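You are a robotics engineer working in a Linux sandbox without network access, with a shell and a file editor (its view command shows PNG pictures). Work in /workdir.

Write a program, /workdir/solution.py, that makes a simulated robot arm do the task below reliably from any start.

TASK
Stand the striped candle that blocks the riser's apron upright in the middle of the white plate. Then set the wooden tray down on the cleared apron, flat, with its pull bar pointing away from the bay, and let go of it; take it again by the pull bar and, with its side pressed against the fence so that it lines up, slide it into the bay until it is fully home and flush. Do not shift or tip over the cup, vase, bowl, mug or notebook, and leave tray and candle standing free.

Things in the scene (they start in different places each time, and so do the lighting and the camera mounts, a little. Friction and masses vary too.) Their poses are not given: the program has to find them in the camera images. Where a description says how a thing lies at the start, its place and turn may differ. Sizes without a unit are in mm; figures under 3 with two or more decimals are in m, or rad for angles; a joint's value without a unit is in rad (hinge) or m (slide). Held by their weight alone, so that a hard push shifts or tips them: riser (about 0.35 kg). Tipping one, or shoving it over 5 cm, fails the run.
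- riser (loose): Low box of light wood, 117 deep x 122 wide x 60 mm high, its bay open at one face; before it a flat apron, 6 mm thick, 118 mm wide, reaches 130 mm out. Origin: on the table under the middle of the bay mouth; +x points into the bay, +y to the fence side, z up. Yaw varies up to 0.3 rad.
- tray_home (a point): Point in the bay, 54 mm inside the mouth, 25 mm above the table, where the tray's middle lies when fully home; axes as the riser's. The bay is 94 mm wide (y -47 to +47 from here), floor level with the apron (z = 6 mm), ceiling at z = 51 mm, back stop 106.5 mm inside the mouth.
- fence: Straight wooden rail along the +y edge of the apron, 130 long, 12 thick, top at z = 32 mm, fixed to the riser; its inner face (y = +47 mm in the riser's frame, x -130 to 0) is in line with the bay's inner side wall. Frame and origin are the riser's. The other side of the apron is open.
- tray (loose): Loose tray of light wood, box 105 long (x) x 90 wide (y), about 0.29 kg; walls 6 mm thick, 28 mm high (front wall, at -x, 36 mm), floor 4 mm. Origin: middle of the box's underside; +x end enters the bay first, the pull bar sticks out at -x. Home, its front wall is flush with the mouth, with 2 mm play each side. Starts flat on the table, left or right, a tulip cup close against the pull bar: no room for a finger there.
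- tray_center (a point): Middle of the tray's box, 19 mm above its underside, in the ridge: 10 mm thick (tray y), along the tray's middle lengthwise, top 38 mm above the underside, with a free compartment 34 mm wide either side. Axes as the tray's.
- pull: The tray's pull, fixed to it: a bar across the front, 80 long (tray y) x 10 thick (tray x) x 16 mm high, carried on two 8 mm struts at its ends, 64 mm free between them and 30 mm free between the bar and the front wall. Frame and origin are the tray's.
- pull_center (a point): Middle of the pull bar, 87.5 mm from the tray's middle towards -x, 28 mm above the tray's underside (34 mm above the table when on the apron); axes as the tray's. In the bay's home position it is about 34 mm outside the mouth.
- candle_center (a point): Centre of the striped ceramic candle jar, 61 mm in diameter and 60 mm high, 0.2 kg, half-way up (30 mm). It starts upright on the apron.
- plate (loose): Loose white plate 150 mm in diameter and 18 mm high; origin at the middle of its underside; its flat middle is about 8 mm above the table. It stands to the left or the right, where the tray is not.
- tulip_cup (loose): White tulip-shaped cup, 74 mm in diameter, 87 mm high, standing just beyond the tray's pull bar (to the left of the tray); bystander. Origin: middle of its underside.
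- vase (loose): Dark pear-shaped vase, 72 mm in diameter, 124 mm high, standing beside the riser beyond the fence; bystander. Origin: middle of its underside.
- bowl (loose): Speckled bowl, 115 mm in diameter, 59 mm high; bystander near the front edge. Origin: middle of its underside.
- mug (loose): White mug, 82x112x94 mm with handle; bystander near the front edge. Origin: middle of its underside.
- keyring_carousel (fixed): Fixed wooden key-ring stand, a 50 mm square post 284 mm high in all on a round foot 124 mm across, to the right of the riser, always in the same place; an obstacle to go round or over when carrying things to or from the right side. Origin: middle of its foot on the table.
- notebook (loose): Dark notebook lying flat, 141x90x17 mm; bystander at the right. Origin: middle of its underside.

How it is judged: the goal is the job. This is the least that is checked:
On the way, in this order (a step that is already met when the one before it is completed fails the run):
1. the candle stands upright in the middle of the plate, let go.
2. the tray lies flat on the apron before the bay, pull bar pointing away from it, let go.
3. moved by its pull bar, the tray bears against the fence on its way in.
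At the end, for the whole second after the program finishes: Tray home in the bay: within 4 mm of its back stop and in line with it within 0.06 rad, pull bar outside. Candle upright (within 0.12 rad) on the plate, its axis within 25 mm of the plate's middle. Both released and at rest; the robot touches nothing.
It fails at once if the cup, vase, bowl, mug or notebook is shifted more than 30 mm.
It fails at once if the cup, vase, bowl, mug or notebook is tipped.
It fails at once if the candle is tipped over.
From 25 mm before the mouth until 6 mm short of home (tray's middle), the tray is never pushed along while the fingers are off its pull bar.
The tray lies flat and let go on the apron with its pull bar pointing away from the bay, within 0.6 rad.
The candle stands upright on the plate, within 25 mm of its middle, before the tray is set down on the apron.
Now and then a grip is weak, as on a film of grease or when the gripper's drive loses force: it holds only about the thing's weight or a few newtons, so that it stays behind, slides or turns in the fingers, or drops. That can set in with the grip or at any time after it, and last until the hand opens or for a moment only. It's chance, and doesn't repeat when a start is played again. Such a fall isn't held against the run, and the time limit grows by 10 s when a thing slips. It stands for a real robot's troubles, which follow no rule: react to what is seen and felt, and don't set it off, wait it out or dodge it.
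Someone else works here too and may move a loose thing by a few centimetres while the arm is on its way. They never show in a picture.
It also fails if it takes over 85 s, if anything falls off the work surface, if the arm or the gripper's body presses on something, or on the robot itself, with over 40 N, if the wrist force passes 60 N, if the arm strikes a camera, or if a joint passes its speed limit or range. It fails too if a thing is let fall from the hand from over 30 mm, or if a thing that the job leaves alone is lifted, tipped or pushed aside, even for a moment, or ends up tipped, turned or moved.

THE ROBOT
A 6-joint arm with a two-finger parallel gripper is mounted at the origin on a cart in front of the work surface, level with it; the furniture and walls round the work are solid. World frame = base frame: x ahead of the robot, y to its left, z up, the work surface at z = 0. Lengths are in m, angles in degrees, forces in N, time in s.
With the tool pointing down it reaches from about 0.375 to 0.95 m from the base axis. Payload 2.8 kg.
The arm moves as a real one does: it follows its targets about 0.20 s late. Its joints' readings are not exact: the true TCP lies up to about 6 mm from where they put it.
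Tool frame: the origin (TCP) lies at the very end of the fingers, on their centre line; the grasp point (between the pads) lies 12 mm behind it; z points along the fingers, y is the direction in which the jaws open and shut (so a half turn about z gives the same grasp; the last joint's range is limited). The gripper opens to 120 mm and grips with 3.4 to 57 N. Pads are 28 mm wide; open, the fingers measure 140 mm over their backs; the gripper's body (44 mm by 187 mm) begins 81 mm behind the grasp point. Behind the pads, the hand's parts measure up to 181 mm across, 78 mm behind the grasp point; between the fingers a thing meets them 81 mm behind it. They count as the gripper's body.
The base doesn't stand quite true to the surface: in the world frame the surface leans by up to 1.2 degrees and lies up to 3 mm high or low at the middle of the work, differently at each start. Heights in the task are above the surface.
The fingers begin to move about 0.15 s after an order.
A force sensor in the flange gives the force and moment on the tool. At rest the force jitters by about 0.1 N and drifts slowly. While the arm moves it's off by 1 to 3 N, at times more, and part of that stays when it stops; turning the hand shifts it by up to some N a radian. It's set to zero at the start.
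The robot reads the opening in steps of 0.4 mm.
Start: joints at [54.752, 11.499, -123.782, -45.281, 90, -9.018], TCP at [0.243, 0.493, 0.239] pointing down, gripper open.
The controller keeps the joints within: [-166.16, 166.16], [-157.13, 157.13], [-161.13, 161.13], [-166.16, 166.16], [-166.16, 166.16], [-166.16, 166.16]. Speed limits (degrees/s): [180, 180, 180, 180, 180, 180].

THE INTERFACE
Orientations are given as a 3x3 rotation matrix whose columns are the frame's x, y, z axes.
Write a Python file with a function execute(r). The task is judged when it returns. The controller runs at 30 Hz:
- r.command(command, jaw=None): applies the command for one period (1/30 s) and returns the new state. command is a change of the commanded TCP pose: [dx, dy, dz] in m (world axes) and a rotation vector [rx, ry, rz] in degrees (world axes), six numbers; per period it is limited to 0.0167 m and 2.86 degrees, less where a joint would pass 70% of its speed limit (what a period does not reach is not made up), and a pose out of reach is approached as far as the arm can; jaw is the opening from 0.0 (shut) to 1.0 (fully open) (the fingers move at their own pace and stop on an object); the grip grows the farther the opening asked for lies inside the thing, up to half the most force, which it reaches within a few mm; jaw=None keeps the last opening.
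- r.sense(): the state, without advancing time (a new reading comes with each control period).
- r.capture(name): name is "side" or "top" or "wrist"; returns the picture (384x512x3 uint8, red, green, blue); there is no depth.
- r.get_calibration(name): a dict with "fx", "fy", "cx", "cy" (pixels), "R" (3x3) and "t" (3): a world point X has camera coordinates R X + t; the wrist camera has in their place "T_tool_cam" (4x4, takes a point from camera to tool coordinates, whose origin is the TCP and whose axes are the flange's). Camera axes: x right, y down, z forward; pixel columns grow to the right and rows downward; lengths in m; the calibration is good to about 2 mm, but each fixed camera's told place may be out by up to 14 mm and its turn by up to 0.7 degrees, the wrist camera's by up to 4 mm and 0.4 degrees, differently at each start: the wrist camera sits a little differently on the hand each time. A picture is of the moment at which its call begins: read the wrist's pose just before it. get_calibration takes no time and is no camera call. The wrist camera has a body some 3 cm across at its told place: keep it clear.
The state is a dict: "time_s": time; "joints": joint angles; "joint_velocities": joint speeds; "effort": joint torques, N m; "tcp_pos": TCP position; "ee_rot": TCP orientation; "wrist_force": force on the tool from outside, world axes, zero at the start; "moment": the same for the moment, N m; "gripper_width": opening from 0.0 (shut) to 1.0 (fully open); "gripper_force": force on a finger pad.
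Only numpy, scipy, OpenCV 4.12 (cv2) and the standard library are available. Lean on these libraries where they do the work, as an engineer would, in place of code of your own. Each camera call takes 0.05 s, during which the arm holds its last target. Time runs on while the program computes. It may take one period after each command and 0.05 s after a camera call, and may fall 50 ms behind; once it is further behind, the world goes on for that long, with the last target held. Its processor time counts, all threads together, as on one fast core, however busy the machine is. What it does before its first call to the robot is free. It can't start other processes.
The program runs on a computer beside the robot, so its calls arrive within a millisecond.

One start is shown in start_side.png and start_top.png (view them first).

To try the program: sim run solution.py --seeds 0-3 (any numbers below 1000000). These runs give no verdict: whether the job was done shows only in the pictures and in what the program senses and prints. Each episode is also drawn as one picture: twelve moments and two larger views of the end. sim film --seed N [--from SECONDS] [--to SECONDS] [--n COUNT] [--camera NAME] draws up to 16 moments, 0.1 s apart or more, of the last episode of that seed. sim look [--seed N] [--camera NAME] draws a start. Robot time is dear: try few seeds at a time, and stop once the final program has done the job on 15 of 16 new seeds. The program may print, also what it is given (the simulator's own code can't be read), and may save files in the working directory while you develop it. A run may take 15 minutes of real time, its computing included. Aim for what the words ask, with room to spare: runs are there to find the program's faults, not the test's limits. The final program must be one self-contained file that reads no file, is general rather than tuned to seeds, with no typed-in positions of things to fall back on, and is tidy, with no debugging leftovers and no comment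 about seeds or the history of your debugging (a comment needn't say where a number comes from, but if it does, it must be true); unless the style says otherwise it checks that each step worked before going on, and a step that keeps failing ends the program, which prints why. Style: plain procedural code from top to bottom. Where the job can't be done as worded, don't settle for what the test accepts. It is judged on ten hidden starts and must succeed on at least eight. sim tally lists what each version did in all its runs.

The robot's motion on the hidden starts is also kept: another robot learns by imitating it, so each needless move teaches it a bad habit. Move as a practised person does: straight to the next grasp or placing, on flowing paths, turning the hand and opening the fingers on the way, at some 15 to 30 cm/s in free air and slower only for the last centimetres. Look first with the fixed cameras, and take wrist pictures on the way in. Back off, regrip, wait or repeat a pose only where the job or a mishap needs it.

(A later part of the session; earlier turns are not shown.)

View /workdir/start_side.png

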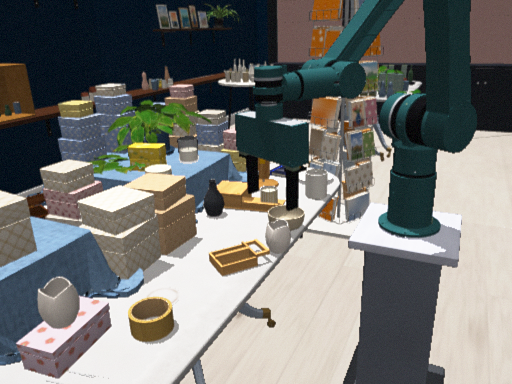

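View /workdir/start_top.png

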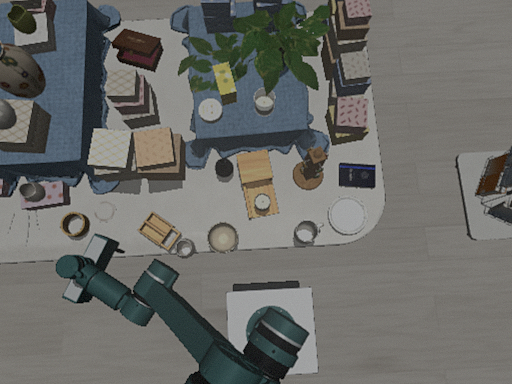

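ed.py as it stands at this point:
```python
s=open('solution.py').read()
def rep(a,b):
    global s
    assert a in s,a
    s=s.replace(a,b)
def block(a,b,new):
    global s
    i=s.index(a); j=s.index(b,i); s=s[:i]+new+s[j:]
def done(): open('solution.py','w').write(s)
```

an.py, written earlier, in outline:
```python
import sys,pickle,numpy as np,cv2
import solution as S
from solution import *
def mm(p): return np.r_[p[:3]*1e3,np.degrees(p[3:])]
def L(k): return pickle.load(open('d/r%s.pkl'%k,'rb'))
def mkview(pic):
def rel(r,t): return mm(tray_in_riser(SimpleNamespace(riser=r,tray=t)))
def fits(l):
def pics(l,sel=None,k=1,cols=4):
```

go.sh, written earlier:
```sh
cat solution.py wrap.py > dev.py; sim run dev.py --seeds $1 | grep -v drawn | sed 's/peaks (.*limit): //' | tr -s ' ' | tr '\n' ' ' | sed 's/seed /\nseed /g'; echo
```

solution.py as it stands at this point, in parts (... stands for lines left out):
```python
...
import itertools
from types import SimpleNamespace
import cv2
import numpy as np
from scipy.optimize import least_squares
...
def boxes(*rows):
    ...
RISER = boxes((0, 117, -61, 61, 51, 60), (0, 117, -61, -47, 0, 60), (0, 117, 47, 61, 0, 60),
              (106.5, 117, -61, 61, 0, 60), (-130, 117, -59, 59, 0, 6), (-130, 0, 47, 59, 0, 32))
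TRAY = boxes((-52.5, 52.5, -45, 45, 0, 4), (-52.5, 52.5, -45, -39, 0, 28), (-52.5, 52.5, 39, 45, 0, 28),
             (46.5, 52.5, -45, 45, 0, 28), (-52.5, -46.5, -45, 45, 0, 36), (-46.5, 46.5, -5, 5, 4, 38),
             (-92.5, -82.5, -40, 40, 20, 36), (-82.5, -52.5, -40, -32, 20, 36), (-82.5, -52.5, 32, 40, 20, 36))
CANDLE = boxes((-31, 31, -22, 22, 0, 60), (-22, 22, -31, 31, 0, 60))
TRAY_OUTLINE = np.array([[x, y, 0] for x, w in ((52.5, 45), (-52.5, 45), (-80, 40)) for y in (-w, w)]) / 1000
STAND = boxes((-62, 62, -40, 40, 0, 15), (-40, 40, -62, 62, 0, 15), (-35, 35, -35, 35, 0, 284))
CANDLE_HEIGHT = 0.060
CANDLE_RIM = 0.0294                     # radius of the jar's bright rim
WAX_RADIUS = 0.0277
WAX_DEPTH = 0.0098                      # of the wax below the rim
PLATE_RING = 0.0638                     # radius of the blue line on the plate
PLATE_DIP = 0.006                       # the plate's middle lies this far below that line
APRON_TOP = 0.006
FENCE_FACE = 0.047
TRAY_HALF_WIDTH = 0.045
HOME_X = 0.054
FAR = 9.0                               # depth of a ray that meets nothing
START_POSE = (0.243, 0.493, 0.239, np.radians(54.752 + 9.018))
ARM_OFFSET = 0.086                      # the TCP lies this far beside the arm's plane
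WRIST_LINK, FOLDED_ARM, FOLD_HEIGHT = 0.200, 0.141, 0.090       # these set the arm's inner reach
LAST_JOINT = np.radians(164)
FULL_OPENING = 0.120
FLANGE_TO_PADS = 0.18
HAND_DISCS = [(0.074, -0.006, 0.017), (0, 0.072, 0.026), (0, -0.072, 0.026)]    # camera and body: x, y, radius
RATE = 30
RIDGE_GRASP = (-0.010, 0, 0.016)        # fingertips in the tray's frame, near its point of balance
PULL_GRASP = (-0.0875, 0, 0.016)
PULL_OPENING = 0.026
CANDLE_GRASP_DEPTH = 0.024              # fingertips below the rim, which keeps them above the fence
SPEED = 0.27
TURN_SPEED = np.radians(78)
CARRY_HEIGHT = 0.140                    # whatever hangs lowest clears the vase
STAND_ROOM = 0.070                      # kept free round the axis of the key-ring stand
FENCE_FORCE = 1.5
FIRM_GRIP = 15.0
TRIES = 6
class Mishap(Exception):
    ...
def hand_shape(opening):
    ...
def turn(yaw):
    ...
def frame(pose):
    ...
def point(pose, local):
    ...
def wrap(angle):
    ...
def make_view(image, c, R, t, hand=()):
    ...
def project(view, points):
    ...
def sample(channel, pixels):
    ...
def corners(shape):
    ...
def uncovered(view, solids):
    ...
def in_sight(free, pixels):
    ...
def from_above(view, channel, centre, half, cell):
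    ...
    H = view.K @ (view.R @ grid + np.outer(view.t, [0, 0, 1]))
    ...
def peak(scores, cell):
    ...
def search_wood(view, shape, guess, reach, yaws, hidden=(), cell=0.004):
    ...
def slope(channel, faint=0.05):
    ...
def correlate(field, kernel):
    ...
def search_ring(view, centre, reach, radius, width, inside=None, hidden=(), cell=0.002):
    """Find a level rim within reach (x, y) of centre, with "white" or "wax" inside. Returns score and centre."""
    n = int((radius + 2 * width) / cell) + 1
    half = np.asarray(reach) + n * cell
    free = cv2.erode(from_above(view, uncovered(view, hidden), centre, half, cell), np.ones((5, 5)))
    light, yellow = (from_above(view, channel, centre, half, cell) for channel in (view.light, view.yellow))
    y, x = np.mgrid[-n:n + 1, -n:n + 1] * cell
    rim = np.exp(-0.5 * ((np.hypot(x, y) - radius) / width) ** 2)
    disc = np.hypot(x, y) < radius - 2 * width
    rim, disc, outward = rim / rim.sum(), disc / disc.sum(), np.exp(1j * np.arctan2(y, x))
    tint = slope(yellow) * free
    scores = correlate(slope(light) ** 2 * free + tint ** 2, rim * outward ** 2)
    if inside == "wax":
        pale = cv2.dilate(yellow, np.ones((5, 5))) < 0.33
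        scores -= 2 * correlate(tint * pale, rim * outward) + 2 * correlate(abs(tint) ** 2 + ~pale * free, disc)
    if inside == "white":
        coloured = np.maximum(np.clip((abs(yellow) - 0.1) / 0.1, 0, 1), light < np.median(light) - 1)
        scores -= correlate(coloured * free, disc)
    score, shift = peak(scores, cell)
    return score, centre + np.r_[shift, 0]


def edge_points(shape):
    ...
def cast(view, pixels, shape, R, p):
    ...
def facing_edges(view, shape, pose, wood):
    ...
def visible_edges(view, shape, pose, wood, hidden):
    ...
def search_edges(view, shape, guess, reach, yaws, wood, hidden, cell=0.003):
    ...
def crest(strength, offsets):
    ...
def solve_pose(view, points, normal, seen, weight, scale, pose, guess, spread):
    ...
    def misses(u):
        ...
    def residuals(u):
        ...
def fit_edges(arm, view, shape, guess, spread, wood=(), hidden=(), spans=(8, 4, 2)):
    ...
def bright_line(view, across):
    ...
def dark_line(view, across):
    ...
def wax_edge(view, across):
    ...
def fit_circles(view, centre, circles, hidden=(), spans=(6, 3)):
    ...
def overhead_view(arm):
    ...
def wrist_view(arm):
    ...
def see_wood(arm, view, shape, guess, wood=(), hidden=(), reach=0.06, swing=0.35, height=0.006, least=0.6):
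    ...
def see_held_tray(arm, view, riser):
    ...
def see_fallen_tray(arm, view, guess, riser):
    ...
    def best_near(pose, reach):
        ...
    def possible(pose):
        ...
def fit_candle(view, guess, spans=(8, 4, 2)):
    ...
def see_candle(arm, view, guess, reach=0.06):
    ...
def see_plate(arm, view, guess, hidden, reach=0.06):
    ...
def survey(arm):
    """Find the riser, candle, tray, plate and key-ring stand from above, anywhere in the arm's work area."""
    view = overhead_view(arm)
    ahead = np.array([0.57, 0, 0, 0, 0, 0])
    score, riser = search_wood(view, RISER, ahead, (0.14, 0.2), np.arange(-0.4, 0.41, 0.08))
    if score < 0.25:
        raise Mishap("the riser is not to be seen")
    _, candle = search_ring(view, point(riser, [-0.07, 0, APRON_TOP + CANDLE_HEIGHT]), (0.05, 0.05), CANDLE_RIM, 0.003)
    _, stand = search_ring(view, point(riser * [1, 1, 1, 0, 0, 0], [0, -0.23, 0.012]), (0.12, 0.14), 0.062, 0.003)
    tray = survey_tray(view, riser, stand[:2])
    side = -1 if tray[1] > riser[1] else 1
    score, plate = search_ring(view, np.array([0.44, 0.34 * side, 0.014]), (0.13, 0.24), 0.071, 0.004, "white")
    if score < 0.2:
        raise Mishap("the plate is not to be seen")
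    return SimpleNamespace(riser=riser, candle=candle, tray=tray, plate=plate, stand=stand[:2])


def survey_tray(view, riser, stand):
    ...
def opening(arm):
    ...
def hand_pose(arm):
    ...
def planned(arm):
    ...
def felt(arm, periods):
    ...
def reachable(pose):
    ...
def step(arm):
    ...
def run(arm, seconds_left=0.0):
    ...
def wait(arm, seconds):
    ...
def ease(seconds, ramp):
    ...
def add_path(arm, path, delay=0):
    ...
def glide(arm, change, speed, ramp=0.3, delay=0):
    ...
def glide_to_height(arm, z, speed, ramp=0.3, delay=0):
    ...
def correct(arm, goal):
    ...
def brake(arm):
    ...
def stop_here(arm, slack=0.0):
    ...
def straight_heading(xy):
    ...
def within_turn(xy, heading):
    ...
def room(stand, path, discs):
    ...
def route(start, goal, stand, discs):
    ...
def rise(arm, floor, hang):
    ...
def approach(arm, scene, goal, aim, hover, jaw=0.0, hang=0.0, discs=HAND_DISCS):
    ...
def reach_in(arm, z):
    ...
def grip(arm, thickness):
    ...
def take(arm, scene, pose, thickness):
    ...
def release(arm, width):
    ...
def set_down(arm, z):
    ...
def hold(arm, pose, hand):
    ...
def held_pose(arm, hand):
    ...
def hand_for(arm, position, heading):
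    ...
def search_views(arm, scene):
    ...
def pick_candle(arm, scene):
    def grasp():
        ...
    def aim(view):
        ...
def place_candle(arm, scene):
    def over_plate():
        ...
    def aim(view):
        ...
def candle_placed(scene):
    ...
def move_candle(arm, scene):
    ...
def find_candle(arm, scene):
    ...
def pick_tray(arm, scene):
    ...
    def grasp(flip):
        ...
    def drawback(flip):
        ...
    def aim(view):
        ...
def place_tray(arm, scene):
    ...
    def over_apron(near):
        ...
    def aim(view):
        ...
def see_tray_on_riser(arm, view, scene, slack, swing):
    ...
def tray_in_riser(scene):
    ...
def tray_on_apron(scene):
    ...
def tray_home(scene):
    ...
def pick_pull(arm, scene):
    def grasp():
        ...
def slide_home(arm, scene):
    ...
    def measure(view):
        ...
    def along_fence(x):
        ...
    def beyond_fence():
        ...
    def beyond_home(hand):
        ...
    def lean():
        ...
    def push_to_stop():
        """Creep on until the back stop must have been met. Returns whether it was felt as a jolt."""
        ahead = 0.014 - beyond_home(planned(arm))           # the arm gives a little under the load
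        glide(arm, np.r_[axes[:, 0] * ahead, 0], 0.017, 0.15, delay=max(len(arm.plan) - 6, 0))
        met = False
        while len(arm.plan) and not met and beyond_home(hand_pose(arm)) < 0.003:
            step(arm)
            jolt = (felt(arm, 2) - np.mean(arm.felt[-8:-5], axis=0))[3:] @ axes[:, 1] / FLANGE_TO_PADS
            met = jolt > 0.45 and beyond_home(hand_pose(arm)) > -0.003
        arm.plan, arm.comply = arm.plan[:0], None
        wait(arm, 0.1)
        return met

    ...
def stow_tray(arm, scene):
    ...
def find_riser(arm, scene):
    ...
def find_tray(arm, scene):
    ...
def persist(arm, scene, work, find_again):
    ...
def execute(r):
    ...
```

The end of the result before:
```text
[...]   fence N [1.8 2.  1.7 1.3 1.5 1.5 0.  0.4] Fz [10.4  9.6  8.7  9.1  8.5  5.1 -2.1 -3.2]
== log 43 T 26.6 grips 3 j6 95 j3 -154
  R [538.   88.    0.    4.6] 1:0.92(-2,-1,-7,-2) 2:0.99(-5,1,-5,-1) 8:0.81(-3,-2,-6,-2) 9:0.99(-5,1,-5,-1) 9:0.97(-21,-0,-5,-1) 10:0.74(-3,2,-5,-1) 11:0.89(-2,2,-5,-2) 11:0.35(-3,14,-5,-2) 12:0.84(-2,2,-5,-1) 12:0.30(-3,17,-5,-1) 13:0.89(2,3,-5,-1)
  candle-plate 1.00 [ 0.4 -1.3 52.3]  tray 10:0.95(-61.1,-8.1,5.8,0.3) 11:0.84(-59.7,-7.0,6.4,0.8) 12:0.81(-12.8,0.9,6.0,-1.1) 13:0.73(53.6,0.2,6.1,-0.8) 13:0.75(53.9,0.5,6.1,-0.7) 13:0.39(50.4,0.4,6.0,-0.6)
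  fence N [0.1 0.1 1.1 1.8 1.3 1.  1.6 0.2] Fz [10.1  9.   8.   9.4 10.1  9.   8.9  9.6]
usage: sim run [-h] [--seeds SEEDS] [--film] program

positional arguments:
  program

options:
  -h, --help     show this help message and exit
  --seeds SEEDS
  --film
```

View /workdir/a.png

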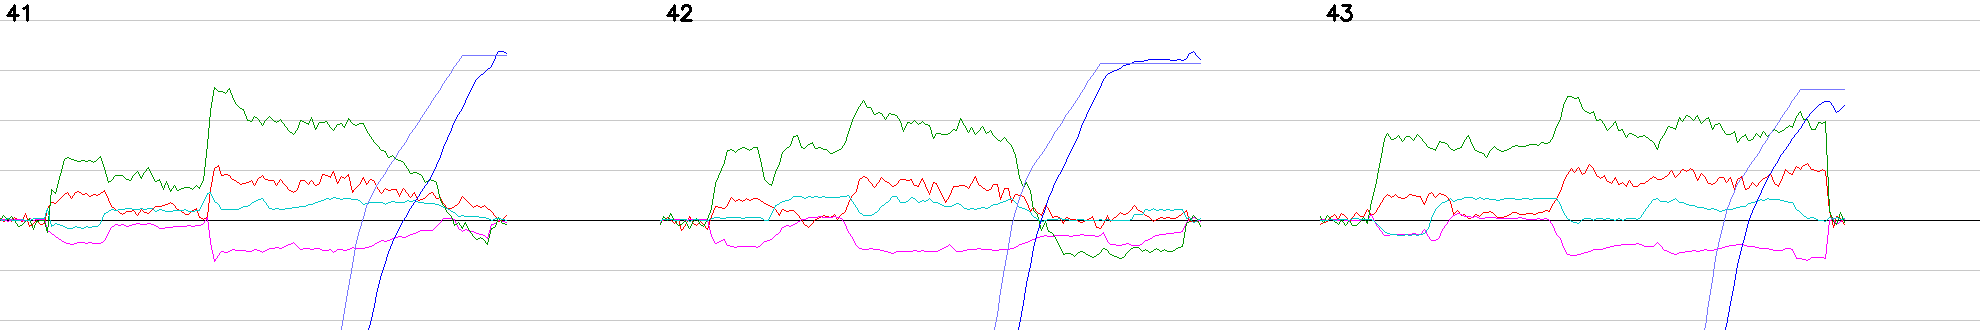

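```bash
cd /workdir && sed -i 's/beyond_home(hand_pose(arm)) < 0.003:/beyond_home(hand_pose(arm)) < 0.0045:/; s/ahead = 0.014 - beyond_home/ahead = 0.015 - beyond_home/' solution.py; awk 'length>120{print FILENAME": "FNR}' solution.py; python3 -m pyflakes solution.py 2>&1 | head; sed -n '/^def see_tray_on_riser/,$p' solution.py
```

```text
def see_tray_on_riser(arm, view, scene, slack, swing):
    """Measure the riser, and the tray lying on it, in one picture; the tray may be out by slack and swing.

    Returns whether the tray was made out."""
    riser = see_wood(arm, view, RISER, scene.riser, wood=[(TRAY, *frame(scene.tray))],
                     reach=0.024, swing=0.07, height=0.001, least=0.45)
    if riser is None:
        raise Mishap("the riser is not where it was last seen")
    scene.riser = riser
    x, y = tray_in_riser(scene)[:2]
    spread, best = np.array([slack, slack, slack / 4, swing, 0.003, 0.003]), 0.3
    for shift in 0, 0.004, -0.004:                  # the tray's edges lie close together and can be mistaken
        flat = np.r_[point(riser, [x + shift, y, APRON_TOP]), scene.tray[3], riser[4:]]
        share, tray = fit_edges(arm, view, TRAY, flat, spread, wood=[(RISER, *frame(riser))])
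        if share > best + 0.03:
            best, scene.tray = share, tray
        if best > 0.75:
            break
    return best > 0.3


def tray_in_riser(scene):
    """The tray's x, y, z and yaw in the riser's frame."""
    R, p = frame(scene.riser)
    return np.r_[(scene.tray[:3] - p) @ R, wrap(scene.tray[3] - scene.riser[3])]


def tray_on_apron(scene):
    """Whether the tray lies flat before or in the bay, pull bar pointing away from it."""
    x, y, z, yaw = tray_in_riser(scene)
    lean = np.linalg.norm(scene.tray[4:] - scene.riser[4:])
    return -0.1 < x < 0.06 and -0.035 < y < 0.008 and abs(z - APRON_TOP) < 0.008 and abs(yaw) < 0.45 and lean < 0.07


def tray_home(scene):
    x, _, _, yaw = tray_in_riser(scene)
    return x > HOME_X - 0.0025 and abs(yaw) < 0.05


def pick_pull(arm, scene):
    def grasp():
        return np.r_[point(scene.tray, PULL_GRASP), wrap(scene.tray[3]) + side * np.pi / 2]

    side = 1 if arm.pose[3] > -0.8 else -1
    arm.jaw = PULL_OPENING
    glide_to_height(arm, scene.riser[2] + 0.085, 0.15, 0.25)
    while arm.pose[2] < scene.riser[2] + 0.05:
        step(arm)
    glide(arm, (grasp() - planned(arm)) * [1, 1, 0, 1], 0.15)
    run(arm, 0.3)
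    view = wrist_view(arm)
    glide_to_height(arm, grasp()[2] + 0.034, 0.1, 0.25)
    if not (see_tray_on_riser(arm, view, scene, 0.004, 0.02) and tray_on_apron(scene)):
        raise Mishap("the tray does not lie flat on the apron")
    if correct(arm, grasp()) > 0.006:
        run(arm, 0.15)
    reach_in(arm, grasp()[2])
    grip(arm, 0.010)
    hold(arm, scene.tray, hand_pose(arm))
    arm.load[3] = -side * np.pi / 2                 # the pads square the bar


def slide_home(arm, scene):
    """Press the tray's side to the fence and push it along until it meets the back stop."""
    def measure(view):
        scene.tray = held_pose(arm, view.pose)
        see_tray_on_riser(arm, view, scene, 0.002, 0.002)
        hold(arm, scene.tray, view.pose)

    def along_fence(x):
        """Hand pose with the tray's side on the fence, its near corner leading by a hair."""
        position = point(scene.riser, [x, FENCE_FACE - TRAY_HALF_WIDTH, tray_in_riser(scene)[2]])
        return hand_for(arm, position, arm.pose[3] + wrap(scene.riser[3] - 0.005 - arm.load[3] - arm.pose[3]))

    def beyond_fence():
        return (hand_pose(arm) - touching)[:3] @ axes[:, 1]

    def beyond_home(hand):
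        return (hand - along_fence(HOME_X))[:3] @ axes[:, 0]

    def lean():
        """Keep a light force on fence and apron: any more would take the loose riser along."""
        if opening(arm) > arm.held + 0.005:
            raise Mishap("the pull bar forces the fingers apart")
        change = felt(arm, 3) - rest
        on_fence.append(-change[3:] @ axes[:, 0] / FLANGE_TO_PADS)        # the moment reads finer than the force
        sideways = np.clip(0.004 * (FENCE_FORCE - on_fence[-1]), -0.002, np.clip(0.009 - beyond_fence(), 0, 0.006))
        upward = np.clip(0.0005 * (change[2] - np.clip(change[2], 3, 8)), -0.003, 0.003)
        return np.r_[axes @ [0, sideways, upward], 0] / RATE

    def push_to_stop():
        """Creep on until the back stop must have been met. Returns whether it was felt as a jolt."""
        ahead = 0.015 - beyond_home(planned(arm))           # the arm gives a little under the load
        glide(arm, np.r_[axes[:, 0] * ahead, 0], 0.017, 0.15, delay=max(len(arm.plan) - 6, 0))
        met = False
        while len(arm.plan) and not met and beyond_home(hand_pose(arm)) < 0.0045:
            step(arm)
            jolt = (felt(arm, 2) - np.mean(arm.felt[-8:-5], axis=0))[3:] @ axes[:, 1] / FLANGE_TO_PADS
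            met = jolt > 0.45 and beyond_home(hand_pose(arm)) > -0.003
        arm.plan, arm.comply = arm.plan[:0], None
        wait(arm, 0.1)
        return met

    rest, axes, on_fence = np.mean(arm.felt[-15:-8], axis=0), turn(scene.riser[3]), []
    start_x = min(tray_in_riser(scene)[0] + 0.002, HOME_X - 0.002)
    stop_here(arm, 0.0003)
    view = wrist_view(arm)
    glide(arm, (along_fence(start_x) - planned(arm)) * [1, 1, 0, 1], 0.02, 0.2)
    measure(view)
    touching = along_fence(start_x)
    correct(arm, touching)
    run(arm)
    for _ in range(RATE // 2):
        if beyond_fence() > -0.002:
            break
        step(arm)
    arm.comply = lean
    if start_x < HOME_X - 0.02:
        glide(arm, along_fence(HOME_X - 0.006) - touching, 0.07)
        run(arm, 0.85)
        measure(wrist_view(arm))
        run(arm, 0.2)
        if np.percentile(on_fence[len(on_fence) // 4:], 85) < 0.4 * FENCE_FORCE:
            glide(arm, (along_fence(-0.06) - planned(arm)) * [1, 1, 0, 0], 0.1)
            run(arm)
            raise Mishap("the tray does not bear on the fence")
    for _ in range(3):
        if push_to_stop():
            return
        measure(wrist_view(arm))
        if tray_home(scene):
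            return
    raise Mishap("the tray does not go in")


def stow_tray(arm, scene):
    if not arm.held and not tray_on_apron(scene):
        pick_tray(arm, scene)
    if arm.held:
        place_tray(arm, scene)
    pick_pull(arm, scene)
    try:
        slide_home(arm, scene)
    finally:
        arm.comply = None
        brake(arm)
        scene.tray, arm.load = held_pose(arm, hand_pose(arm)), None
        release(arm, 0.024)
    glide_to_height(arm, scene.riser[2] + 0.1, 0.15)
    run(arm, 0.1)
    if not (see_tray_on_riser(arm, wrist_view(arm), scene, 0.002, 0.01) and tray_home(scene)):
        raise Mishap("the tray is not fully home")


def find_riser(arm, scene):
    """Look for the riser, which takes along the tray that is partly in its bay."""
    *place, yaw = tray_in_riser(scene)
    for view in search_views(arm, scene):
        riser = see_wood(arm, view, RISER, scene.riser, wood=[(TRAY, *frame(scene.tray))], swing=0.2)
        if riser is not None:
            scene.riser, scene.tray = riser, np.r_[point(riser, place), riser[3] + yaw, riser[4:]]
            return
    raise Mishap("the riser is not to be seen")


def find_tray(arm, scene):
    """After a mishap, look for the tray anywhere below the hand, and check on the riser."""
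    if arm.held:
        return
    if arm.load is not None:
        x, y, _, yaw = held_pose(arm, arm.pose)[:4]
        scene.tray = np.r_[x, y, scene.riser[2] + 0.003, yaw, scene.riser[4:]]
        arm.load, arm.jaw = None, 0.034
    elif tray_on_apron(scene) and tray_in_riser(scene)[0] > -0.045:
        find_riser(arm, scene)
        return
    for view in search_views(arm, scene):
        tray = see_wood(arm, view, TRAY, scene.tray, wood=[(RISER, *frame(scene.riser))], least=0.7)
        if tray is None:
            guess = np.r_[scene.tray[:2], scene.riser[2] + 0.008, scene.tray[3], 0, 0]
            tray = see_fallen_tray(arm, view, guess, scene.riser)
        if tray is not None:
            riser = see_wood(arm, view, RISER, scene.riser, wood=[(TRAY, *frame(tray))], swing=0.2)
            scene.tray, scene.riser = tray, scene.riser if riser is None else riser
            return
    raise Mishap("the tray is not to be seen lying upright")


# ---------------------------------------------------------------- the job

def persist(arm, scene, work, find_again):
    """Do a piece of work; after a mishap stop, find the thing again and go on from there."""
    mishap = None
    for _ in range(TRIES):
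        try:
            if mishap:
                print(f"Trying again: {mishap}.")
                brake(arm)
                find_again(arm, scene)
            work(arm, scene)
            return
        except Mishap as why:
            mishap = why
    raise mishap


def execute(r):
    arm = SimpleNamespace(robot=r, state=r.sense(), pose=np.array(START_POSE), sent=np.array(START_POSE),
                          plan=np.zeros((0, 4)), comply=None, felt=[np.zeros(6)],
                          jaw=FULL_OPENING, held=0.0, load=None)
    try:
        scene = survey(arm)
        persist(arm, scene, move_candle, find_candle)
        persist(arm, scene, stow_tray, find_tray)
    except Mishap as why:
        print(f"Stopped: {why}.")
        return
    print("Done: the candle stands on the plate and the tray is home.")
```

```bash
cd /workdir && export OPENBLAS_NUM_THREADS=1; cat > e3.py <<'E'
from ed import *
rep("def see_tray_on_riser(arm, view, scene, slack, swing):","def see_tray_on_riser(arm, view, scene, slack, swing, least=0.3):")
rep("0.003, 0.003]), 0.3\n","0.003, 0.003]), least\n")
rep("    return best > 0.3\n","    return best > least\n")
rep('''    if not (see_tray_on_riser(arm, view, scene, 0.004, 0.02) and tray_on_apron(scene)):''','''    least = 0.3 if tray_in_bay(scene) else 0.55
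    if not (see_tray_on_riser(arm, view, scene, 0.004, 0.02, least) and tray_on_apron(scene)):''')
rep("    elif tray_on_apron(scene) and tray_in_riser(scene)[0] > -0.045:","    elif tray_in_bay(scene):")
rep('''def tray_home(scene):''','''def tray_in_bay(scene):
    return tray_on_apron(scene) and tray_in_riser(scene)[0] > -0.045


def tray_home(scene):''')
done()
E
python3 e3.py; md5sum solution.py; sim run solution.py --seeds 200-203
```

```text
9f63f441aaaab9f190a5bc6055963d3b  solution.py
seed 200: ran (27.62 s, 0.12 s of it while the program computed)
  peaks (forces smoothed over 0.04 s; joint_speed as a share of its limit): {'wrist_N': 14.03, 'joint_speed': 0.42}
  printed:
    Done: the candle stands on the plate and the tray is home.
seed 201: ran (30.95 s, 0.1 s of it while the program computed)
  peaks (forces smoothed over 0.04 s; joint_speed as a share of its limit): {'wrist_N': 14.63, 'joint_speed': 0.44}
  printed:
    Trying again: it is not where it was last seen.
    Done: the candle stands on the plate and the tray is home.
seed 202: ran (27.04 s, 0.11 s of it while the program computed)
  peaks (forces smoothed over 0.04 s; joint_speed as a share of its limit): {'wrist_N': 9.29, 'joint_speed': 0.46}
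  printed:
    Done: the candle stands on the plate and the tray is home.
seed 203: ran (27.65 s, 0.18 s of it while the program computed)
  peaks (forces smoothed over 0.04 s; joint_speed as a share of its limit): {'wrist_N': 35.91, 'joint_speed': 0.47}; upsets: ['plate was moved 23 mm at 6.3 s']
  printed:
    Done: the candle stands on the plate and the tray is home.
seed 200 drawn, picture: /workdir/pics/film_57_200.png
seed 201 drawn, picture: /workdir/pics/film_57_201.png
seed 202 drawn, picture: /workdir/pics/film_57_202.png
seed 203 drawn, picture: /workdir/pics/film_57_203.png
4 run
```

View /workdir/pics/film_57_201.png

View /workdir/pics/film_57_203.png

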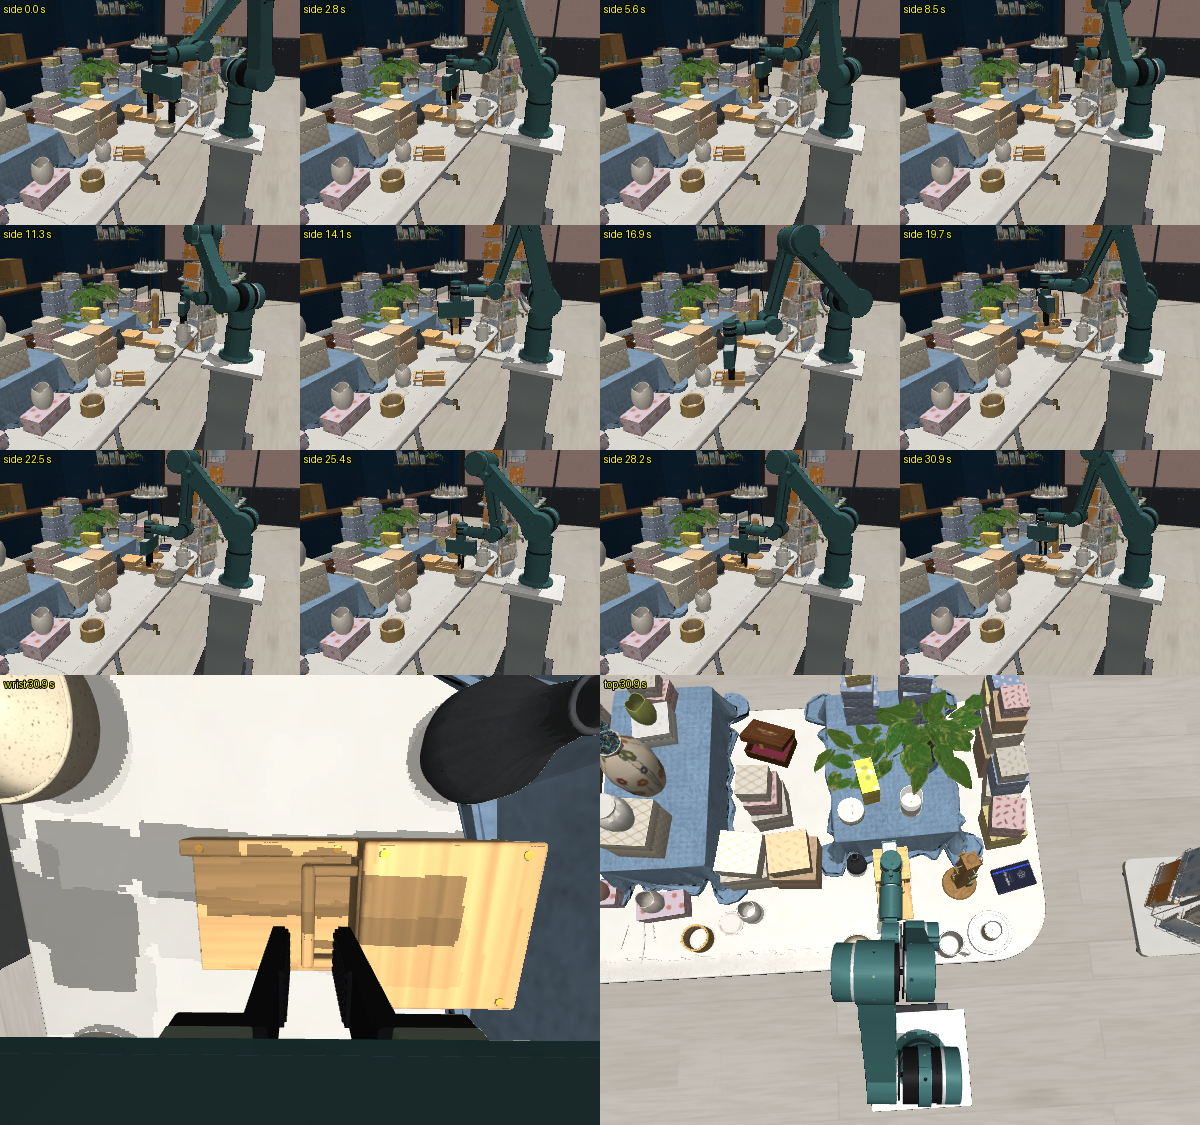

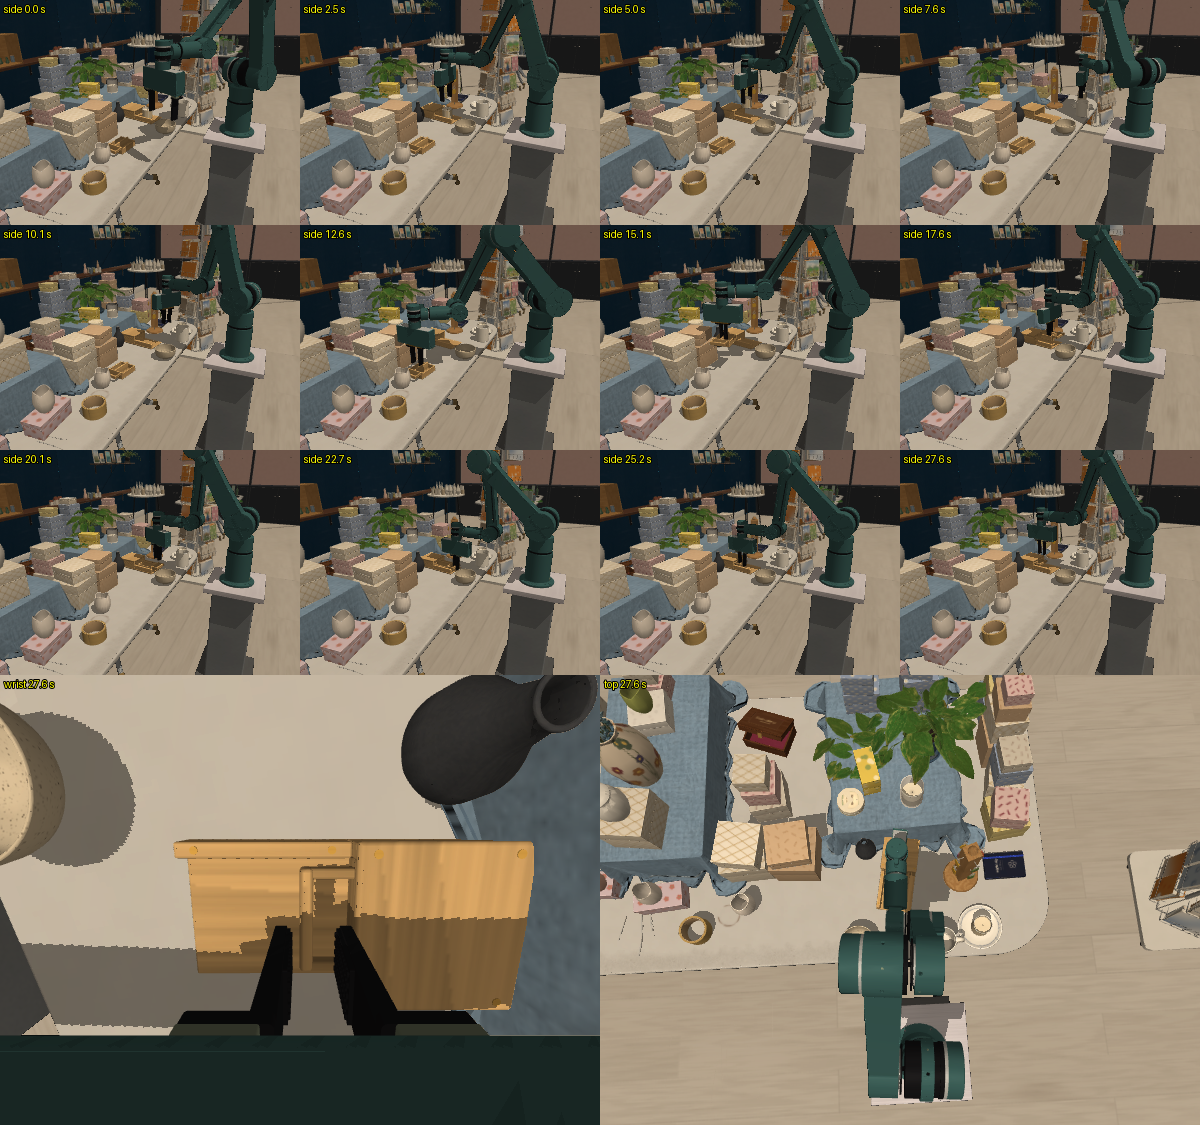

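```bash
cd /workdir && export OPENBLAS_NUM_THREADS=1; sh go.sh 201,203 | tail -3; python3 sm.py 44 45; python3 -c "
from an import *
for k in 44,45:
  l=L(k); T=l['ticks']; f=[np.linalg.norm(x[2]['wrist_force']) for x in T]; i=np.argmax(f); print(k,f[i],T[i][2]['time_s'],T[i][3]); print(' '.join('%s@%.1f'%(n,t) for t,n in l['ev']))
  if f[i]>22: ticks(l,T[i][2]['time_s']-1,T[i][2]['time_s']+.6)
"
```

```text

seed 201: ran (31.07 s, 0.15 s of it while the program computed)  {'wrist_N': 12.18, 'joint_speed': 0.43}  printed:  Trying again: it is not where it was last seen.  Done: the candle stands on the plate and the tray is home.  log 45 
seed 203: ran (26.87 s, 0.13 s of it while the program computed)  {'wrist_N': 37.78, 'joint_speed': 0.47}; upsets: ['plate was moved 23 mm at 6.2 s']  printed:  Done: the candle stands on the plate and the tray is home.  log 44 2 run 
== log 44 T 25.6 grips 3 j6 131 j3 -149
  C [530.9  63.2  66. ] 1:0.92(-0,-27,-4) 2:0.83(-1,-26,-4)
  P [ 416. -228.   14.] 3:0.98(-14,-22,-1) 4:0.93(-25,-1,-5) 5:0.85(-25,-0,-2)
  T [489. 440.   0. 263.] 6:0.44(3,-5,-5,1) 6:0.99(1,-27,-8,-1) 7:0.89(1,-29,-9,-1)
  R [586.   56.    0.   -9.2] 1:0.19(3,-6,-5,-0) 1:0.91(-0,-28,-5,-1) 2:0.99(-2,-25,-7,-0) 8:0.87(-1,-28,-6,-0) 9:1.00(-3,-25,-7,-0) 9:0.73(-19,-23,-7,0) 10:0.80(-1,-23,-7,0) 11:0.82(0,-24,-7,-0) 12:0.77(5,-21,-7,-1) 13:0.77(5,-21,-7,0) 13:0.78(5,-21,-7,0)
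  candle-plate 0.93 [ 0.  -0.4 52.9]  tray 10:0.87(-61.2,-6.0,6.6,0.5) 11:0.78(-59.8,-5.1,6.3,0.8) 12:0.56(-19.6,1.8,6.1,0.1) 12:0.39(-14.5,1.7,6.2,0.1) 12:0.56(-19.9,1.7,6.1,0.1) 13:0.77(55.1,-0.8,6.0,-0.7)
  fence N [1.3 1.6 2.2 2.1 1.7 0.7 0.1 0.8] Fz [ 9.4  8.8  8.4  8.8  6.4 -0.1 -3.5  5.4]
== log 45 T 29.8 grips 3 j6 164 j3 -152
  C [496.2  44.4  66. ] 1:0.42(5,-12,6) 2:0.78(6,-11,-6)
  P [ 474. -386.   14.] 3:0.00(-2,0,0) 4:0.06(9,-3,0) 6:1.00(-79,118,-9) 7:1.00(-80,119,-11) 8:0.88(-79,119,-10)
  T [392. 474.   0. 208.] 9:0.94(-3,-11,-4,0) 9:0.94(-3,-11,-4,0) 10:0.96(-4,-13,-2,0)
  R [586.   60.    0.    4.6] 2:0.95(-2,-14,-7,-2) 2:0.98(-2,-14,-7,-2) 11:0.82(-0,-17,-10,-3) 12:0.98(-3,-14,-8,-2) 13:0.77(-2,-14,-8,-2) 14:0.82(-2,-13,-8,-2) 14:0.30(-2,-1,-8,-2) 15:0.91(-2,-11,-7,-3) 16:0.94(2,-11,-7,-3) 16:0.75(2,-8,-7,-3)
  candle-plate 0.79 [ 1.1 -1.8 53. ]  tray 13:0.94(-60.7,-5.8,6.5,0.2) 14:0.84(-59.8,-6.5,6.3,0.4) 15:0.69(-12.8,1.7,6.1,0.2) 15:0.65(-12.7,1.7,6.0,0.2) 15:0.52(-18.9,1.8,6.1,0.2) 16:0.86(53.9,3.1,6.0,0.5)
  fence N [0.8 1.2 1.1 1.2 1.  0.7 0.5 0.6] Fz [-1.2  1.3  1.   1.  -0.4 -2.5  1.2  1.3]
44 38.93415418130894 24.35 release
pick_candle@0.0 reach_in@3.2 grip@3.9 place_candle@4.5 set_down@7.2 release@8.1 pick_tray@8.7 reach_in@12.4 grip@13.2 place_tray@13.8 set_down@16.6 release@17.8 pick_pull@18.0 reach_in@19.8 grip@20.4 slide_home@20.7 release@24.2
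23.35 slide_hom [546.7  40.1  18.1  80.2] [-8.9  4.1 -1. ] F [-1.1 -0.3 -2.8] w9.7 g29
23.38 slide_hom [547.3  40.2  18.   80.2] [-7.6  3.3 -0.7] F [-0.8 -0.6 -3.2] w9.7 g29
23.42 slide_hom [547.9  40.3  17.9  80.2] [-6.6  2.5 -0.4] F [ 0.4 -0.3 -3.4] w9.7 g29
23.45 slide_hom [548.5  40.4  17.8  80.2] [-5.8  2.  -0.2] F [-0.6  0.1 -3.5] w9.7 g29
23.48 slide_hom [549.1  40.5  17.7  80.2] [-5.1  1.6  0.1] F [-0.2  0.1 -3.7] w9.7 g29
23.52 slide_hom [549.6  40.6  17.6  80.2] [-4.6  1.3  0.5] F [-0.9 -0.3 -4.1] w9.7 g29
23.55 slide_hom [550.2  40.7  17.5  80.2] [-4.   1.   0.8] F [-0.2 -0.2 -4. ] w9.7 g29
23.58 slide_hom [550.8  40.8  17.4  80.2] [-3.6  0.7  1.1] F [-0.9 -0.5 -3.3] w9.7 g29
23.62 slide_hom [551.4  40.9  17.3  80.2] [-3.3  0.6  1.3] F [-0.3 -0.8 -3.3] w9.7 g29
23.65 slide_hom [552.   41.   17.2  80.2] [-3.1  0.4  1.2] F [-0.  -0.4 -3.6] w9.7 g29
23.68 slide_hom [552.6  41.1  17.1  80.2] [-3.3  0.3  1. ] F [-0.6 -0.8 -4. ] w9.7 g29
23.72 slide_hom [553.2  41.2  17.   80.2] [-3.4  0.1  0.7] F [-0.5 -0.2 -3.8] w9.7 g29
23.75 slide_hom [553.7  41.3  16.9  80.2] [-3.4  0.   0.5] F [-0.6 -0.9 -3.8] w9.7 g29
23.78 slide_hom [554.3  41.4  16.8  80.2] [-3.4 -0.2  0.4] F [-0.9 -0.1 -3.5] w9.7 g29
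23.82 slide_hom [554.9  41.5  16.7  80.2] [-3.3 -0.3  0.4] F [-0.2 -0.4 -4.4] w9.7 g29
23.85 slide_hom [555.5  41.6  16.6  80.2] [-3.2 -0.5  0.4] F [-0.7 -0.9 -3.8] w9.7 g29
23.88 slide_hom [556.1  41.7  16.5  80.2] [-3.1 -0.6  0.4] F [-1.  -0.7 -3.6] w9.7 g29
23.92 slide_hom [556.7  41.8  16.4  80.2] [-3.1 -0.8  0.4] F [-0.7 -0.6 -3.7] w9.7 g29
23.95 slide_hom [557.3  41.9  16.3  80.2] [-3.  -0.9  0.4] F [-1.2 -0.7 -3.6] w9.7 g29
23.98 slide_hom [557.8  42.   16.2  80.2] [-3.  -1.1  0.4] F [-1.1 -0.1 -3.4] w9.7 g28
24.02 slide_hom [558.4  42.1  16.1  80.2] [-2.9 -1.3  0.4] F [-1.5  0.2 -3. ] w9.7 g28
24.05 slide_hom [559.   42.2  16.   80.2] [-2.9 -1.4  0.5] F [-1.2  0.2 -0.9] w9.7 g28
24.08 slide_hom [559.6  42.3  15.9  80.2] [-2.7 -1.5  0.6] F [-1.5  0.7 -0.8] w9.7 g28
24.12 slide_hom [560.2  42.4  15.8  80.2] [-3.1 -1.7  0.6] F [-7.5  0.7  6.7] w9.7 g28
24.15 slide_hom [560.2  42.4  15.8  80.2] [-3.  -1.8  0.5] F [-12.6   0.5  12.6] w9.7 g28
24.18 slide_hom [560.2  42.4  15.8  80.2] [-2.9 -1.8  0.5] F [-16.8   0.4  17.7] w9.7 g28
24.22 slide_hom [560.2  42.4  15.8  80.2] [-2.8 -1.9  0.4] F [-20.5   0.2  21.4] w9.7 g28
24.25 release [560.2  42.4  15.8  80.2] [-2.8 -1.9  0.4] F [-23.4   0.5  24.4] w9.7 g28
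24.28 release [560.2  42.4  15.8  80.2] [-2.7 -1.9  0.4] F [-24.8   0.5  26.2] w9.7 g28
24.32 release [560.2  42.4  15.8  80.2] [-2.7 -1.9  0.4] F [-26.1   0.6  27.5] w9.7 g28
24.35 release [560.2  42.4  15.8  80.2] [-2.7 -1.9  0.4] F [-26.8   0.4  28.3] w9.7 g28
24.38 release [560.2  42.4  15.8  80.2] [-2.3 -1.8  0.2] F [-6. -1.  1.] w10.8 g1
24.42 release [560.2  42.4  15.8  80.2] [-0.3 -2.  -0.1] F [ 0.1  0.7 -1.4] w16.1 g0
24.45  [560.2  42.4  15.9  80.2] [ 0.6 -2.7  0.3] F [-1.4 -1.2 -0.2] w20.2 g0
24.48  [560.2  42.4  16.2  80.2] [ 1.5 -2.3  0.4] F [0.  0.1 0.3] w22.1 g0
24.52  [560.2  42.4  17.   80.2] [ 1.7 -1.9 -0.6] F [-0.5 -0.  -0.2] w23.2 g0
24.55  [560.2  42.4  18.6  80.2] [ 1.2 -1.9 -2.5] F [-1.5 -0.5  0. ] w23.5 g0
24.58  [560.2  42.4  21.   80.2] [ 1.1 -1.7 -5.1] F [-1.2 -0.2 -0. ] w23.9 g0
24.62  [560.2  42.4  24.2  80.2] [ 1.  -1.4 -8.3] F [-0.5 -0.  -0. ] w23.9 g0
24.65  [560.2  42.4  28.2  80.2] [  0.6  -1.1 -12.5] F [-0.2  0.2 -0.3] w23.9 g0
24.68  [560.2  42.4  32.7  80.2] [ -0.2  -0.8 -17.6] F [ 0.3  0.1 -0.6] w23.9 g0
24.72  [560.2  42.4  37.4  80.2] [ -1.2  -0.6 -22.3] F [-0.6 -0.6 -2.6] w23.9 g0
24.75  [560.2  42.4  42.3  80.2] [ -1.1  -0.4 -25.2] F [-0.5 -0.5 -2.8] w23.9 g0
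24.78  [560.2  42.4  47.1  80.2] [  0.5  -0.3 -26.3] F [-0.4  0.5 -1.6] w23.9 g0
24.82  [560.2  42.4  51.9  80.2] [  1.9  -0.4 -26.5] F [-0.2 -0.5 -1.4] w23.9 g0
24.85  [560.2  42.4  56.7  80.2] [  2.3  -0.3 -26.8] F [ 0.6 -1.1 -2. ] w23.9 g0
24.88  [560.2  42.4  61.5  80.2] [  2.3  -0.1 -27.3] F [-0.3 -0.4 -1.2] w23.9 g0
24.92  [560.2  42.4  66.3  80.2] [  2.3  -0.  -27.7] F [-1.2 -0.5 -1.1] w23.9 g0
24.95  [560.2  42.4  71.1  80.2] [  2.3  -0.1 -27.9] F [-0.6 -0.4 -1.5] w23.9 g0
45 14.204037688546844 11.3833 release
pick_candle@0.0 reach_in@3.3 grip@4.0 place_candle@4.7 place_candle@8.7 set_down@10.1 release@11.3 pick_tray@11.9 reach_in@15.7 grip@16.4 place_tray@17.0 set_down@20.8 release@22.1 pick_pull@22.3 reach_in@24.1 grip@24.8 slide_home@25.1 release@28.4
```

```bash
cd /workdir && export OPENBLAS_NUM_THREADS=1; cat t4.py; python3 -c "
from an import *
l=L(45); p=l['pics'][0]; v=mkview(p); I=cv2.resize(p[2],None,fx=3,fy=3,interpolation=cv2.INTER_CUBIC)
a=np.linspace(0,6.28,60)
for c,col in (l['survey']['plate'],(255,0,0)),:
  for q in project(v,c+.071*np.c_[np.cos(a),np.sin(a),0*a]): cv2.circle(I,tuple((q*3+1).astype(int)),1,col,-1)
cv2.imwrite('a.png',I[300:900,600:1300,::-1])
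"
```

View /workdir/a.png

```text
from an import *
import time,p1
T=pickle.load(open('d/tops.pkl','rb'))
for s,(im,c) in enumerate(T):
    arm=SimpleNamespace(robot=SimpleNamespace(get_calibration=lambda n:c,capture=lambda n:im)); t=time.process_time()
    try: o=survey(arm)
    except Mishap as e: print(s,e); continue
    t=time.process_time()-t; ref=p1.top(im,c)
    print(s,mm(o.riser)[[0,1,3]],(o.riser[:2]-ref[0][1:3])*1e3,mm(o.tray)[[0,1,3]],(o.tray[:2]-ref[1][1:3])*1e3,round(np.degrees(wrap(o.tray[3]-ref[1][3]))),o.plate[:2]*1e3,(o.plate[:2]-ref[2][1:3])*1e3,(o.candle[:2]-ref[3][1:3])*1e3,o.stand*1e3,'%.2f'%t)
```

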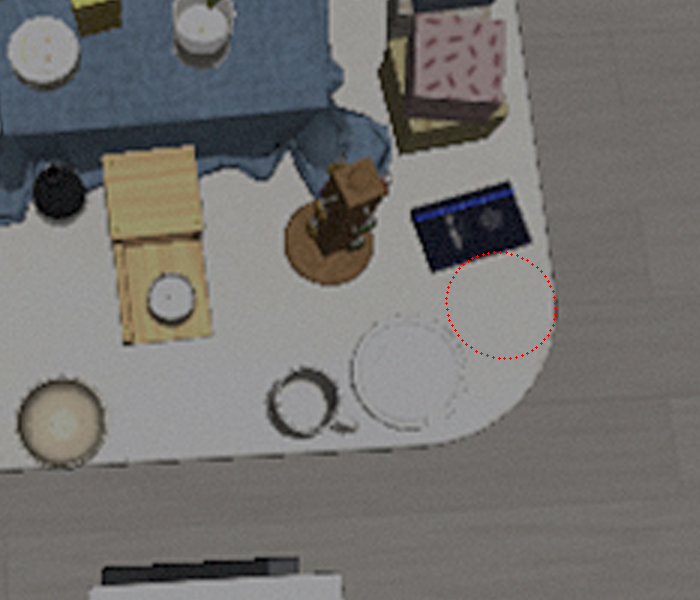

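```bash
cd /workdir && export OPENBLAS_NUM_THREADS=1; for s in 200 202; do :; done; cat > t10.py <<'E'
from an import *
import os
T=pickle.load(open('d/tops.pkl','rb'))+[(L(k)['pics'][0][2],L(k)['pics'][0][3]) for k in (35,36,37,38,39,40,44,45)]
def maps(view,centre,reach,radius=.071,width=.004,cell=.002):
    n = int((radius + 2 * width) / cell) + 1
    half = np.asarray(reach) + n * cell
    light, yellow = (from_above(view, channel, centre, half, cell) for channel in (view.light, view.yellow))
    y, x = np.mgrid[-n:n + 1, -n:n + 1] * cell
    rim = np.exp(-0.5 * ((np.hypot(x, y) - radius) / width) ** 2)
    disc = np.hypot(x, y) < radius - 2 * width
    rim, disc, outward = rim / rim.sum(), disc / disc.sum(), np.exp(1j * np.arctan2(y, x))
    tint=slope(yellow)
    a=correlate(slope(light)**2+tint**2,rim*outward**2)
    coloured = np.maximum(np.clip((abs(yellow) - 0.1) / 0.1, 0, 1), light < np.median(light) - 1)
    b=correlate(coloured,disc)
    bh=cv2.morphologyEx(light,cv2.MORPH_BLACKHAT,np.ones((7,7)))
    c=correlate(np.clip(bh/.06,0,1),rim-disc)
    step_=cv2.morphologyEx(cv2.morphologyEx(light,cv2.MORPH_CLOSE,np.ones((7,7))),cv2.MORPH_GRADIENT,np.ones((3,3)))
    d=correlate(np.clip(step_/.2,0,1),rim)
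    return a,b,c,d
R=[]
for s,(im,c) in enumerate(T):
    arm=SimpleNamespace(robot=SimpleNamespace(get_calibration=lambda n:c,capture=lambda n:im)); o=survey(arm); v=overhead_view(arm)
    side=-1 if o.tray[1]>o.riser[1] else 1; ce=np.array([.44,.34*side,.014]); a,b,c_,d=maps(v,ce,(.13,.24))
    true=o.plate[:2] if s<len(T)-1 else np.array([.398,-.254])
    y,x=((np.arange(n)-(n-1)/2)*.002 for n in a.shape); near=np.hypot(x+ce[0]-true[0],y[:,None]+ce[1]-true[1])<.025; pr=.15*np.hypot(x,y[:,None])
    row=[]
    for sc in a-b,a-b+.5*c_,a-b+c_,a-b+2*c_,a-b-d,a-b+c_-d: sc=sc-pr; row.append((sc[near].max(),sc[near].max()-sc[~near].max()))
    R.append(row)
R=np.array(R); np.set_printoptions(precision=2)
print('score min',R[...,0].min(0)); print('margins'); print(np.sort(R[...,1],0)[[0,1,2,3,5,10,25]]); print(R[-1].T)
E
python3 t10.py
```

```text
score min [0.44 0.59 0.79 1.12 0.39 0.74]
margins
[[-0.02  0.1   0.19  0.37  0.05  0.19]
 [ 0.04  0.12  0.25  0.41  0.08  0.28]
 [ 0.06  0.17  0.25  0.53  0.09  0.29]
 [ 0.07  0.17  0.28  0.53  0.09  0.31]
 [ 0.07  0.19  0.32  0.6   0.11  0.35]
 [ 0.1   0.25  0.38  0.65  0.14  0.44]
 [ 0.2   0.36  0.54  0.94  0.21  0.57]]
[[ 0.44  0.59  0.79  1.2   0.39  0.76]
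 [-0.02  0.1   0.25  0.53  0.16  0.47]]
```

```bash
cd /workdir && export OPENBLAS_NUM_THREADS=1; cp solution.py v19.py; cat > e4.py <<'E'
from ed import *
rep('''        scores -= correlate(coloured * free, disc)
''','''        lined = np.clip(cv2.morphologyEx(light, cv2.MORPH_BLACKHAT, np.ones((7, 7))) / 0.06, 0, 1)     # thin dark lines
        scores += 2 * correlate(lined * free, rim - disc) - correlate(coloured * free, disc)
''')
rep('''    if score < 0.2:
        raise Mishap("the plate''','''    if score < 0.5:
        raise Mishap("the plate''')
block('    def push_to_stop','    rest, axes, on_fence','''    def push_to_stop():
        """Creep on until the back stop must have been met. Returns whether it was felt as a jolt."""
        ahead = 0.015 - beyond_home(planned(arm))           # the arm gives a little under the load
        glide(arm, np.r_[axes[:, 0] * ahead, 0], 0.013, 0.15, delay=max(len(arm.plan) - 6, 0))
        met = False
        while len(arm.plan) and not met and beyond_home(hand_pose(arm)) < 0.004:
            step(arm)
            jolt = (felt(arm, 2) - np.mean(arm.felt[-8:-5], axis=0))[3:] @ axes[:, 1] / FLANGE_TO_PADS
            met = jolt > (0.45 if beyond_home(hand_pose(arm)) > -0.003 else 5)
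        arm.plan, arm.comply = np.r_[-0.0012 * axes[:, 0], 0][None], None       # the lagging arm is to stop too
        run(arm)
        return met

''')
rep('''        if push_to_stop():
            return
''','''        if push_to_stop():
            return
        wait(arm, 0.1)
''')
done()
E
python3 e4.py; cat > t11.py <<'E'
from an import *
import v19
S.step=lambda a:None; v19.step=S.step
bad=0;n=0;d=[]
for k in range(15,46):
  l=L(k)
  for f in l['fits']:
    if f[1]!='P' or f[3][0]<.7: continue
    v=mkview(l['pics'][f[0]]); true=f[3][1]
    for off in ([.03,-.03,0],[-.04,.02,0.004]):
      try: r=[M.see_plate(None,v,true+off,f[5]) for M in (v19,S)]
      except Exception as e: print(k,e); continue
      ok=[x is not None and np.linalg.norm((x-true)[:2])<.003 for x in r]; n+=1
      if not all(ok): print(k,f[0],ok)
print(n)
T=pickle.load(open('d/tops.pkl','rb'))+[(L(k)['pics'][0][2],L(k)['pics'][0][3]) for k in (35,36,37,38,39,40,44,45)]
for im,c in T:
    arm=SimpleNamespace(robot=SimpleNamespace(get_calibration=lambda n:c,capture=lambda n:im)); d.append(np.linalg.norm(survey(arm).plate-v19.survey(arm).plate)*1e3)
print(np.array(d))
E
python3 t11.py
```

```text
21 3 [False, np.True_]
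21 3 [False, np.True_]
28 5 [False, np.True_]
30 3 [False, False]
32 3 [False, False]
32 3 [False, False]
134
[ 17.9   6.3  12.6   8.    2.8   6.    0.    2.   10.    4.5   2.8   8.9   7.2   5.7   8.2   8.    8.2   8.   10.   11.7   4.5   6.3   4.5  16.1   6.    4.    6.    6.3   4.    4.5   2.   11.7   8.9   4.5   5.7   4.
   2.8  12.6   2.8   4.5  15.6   5.7   2.8   4.5   8.9   2.8   4.    7.2   6.3   4.5 157.1]
```

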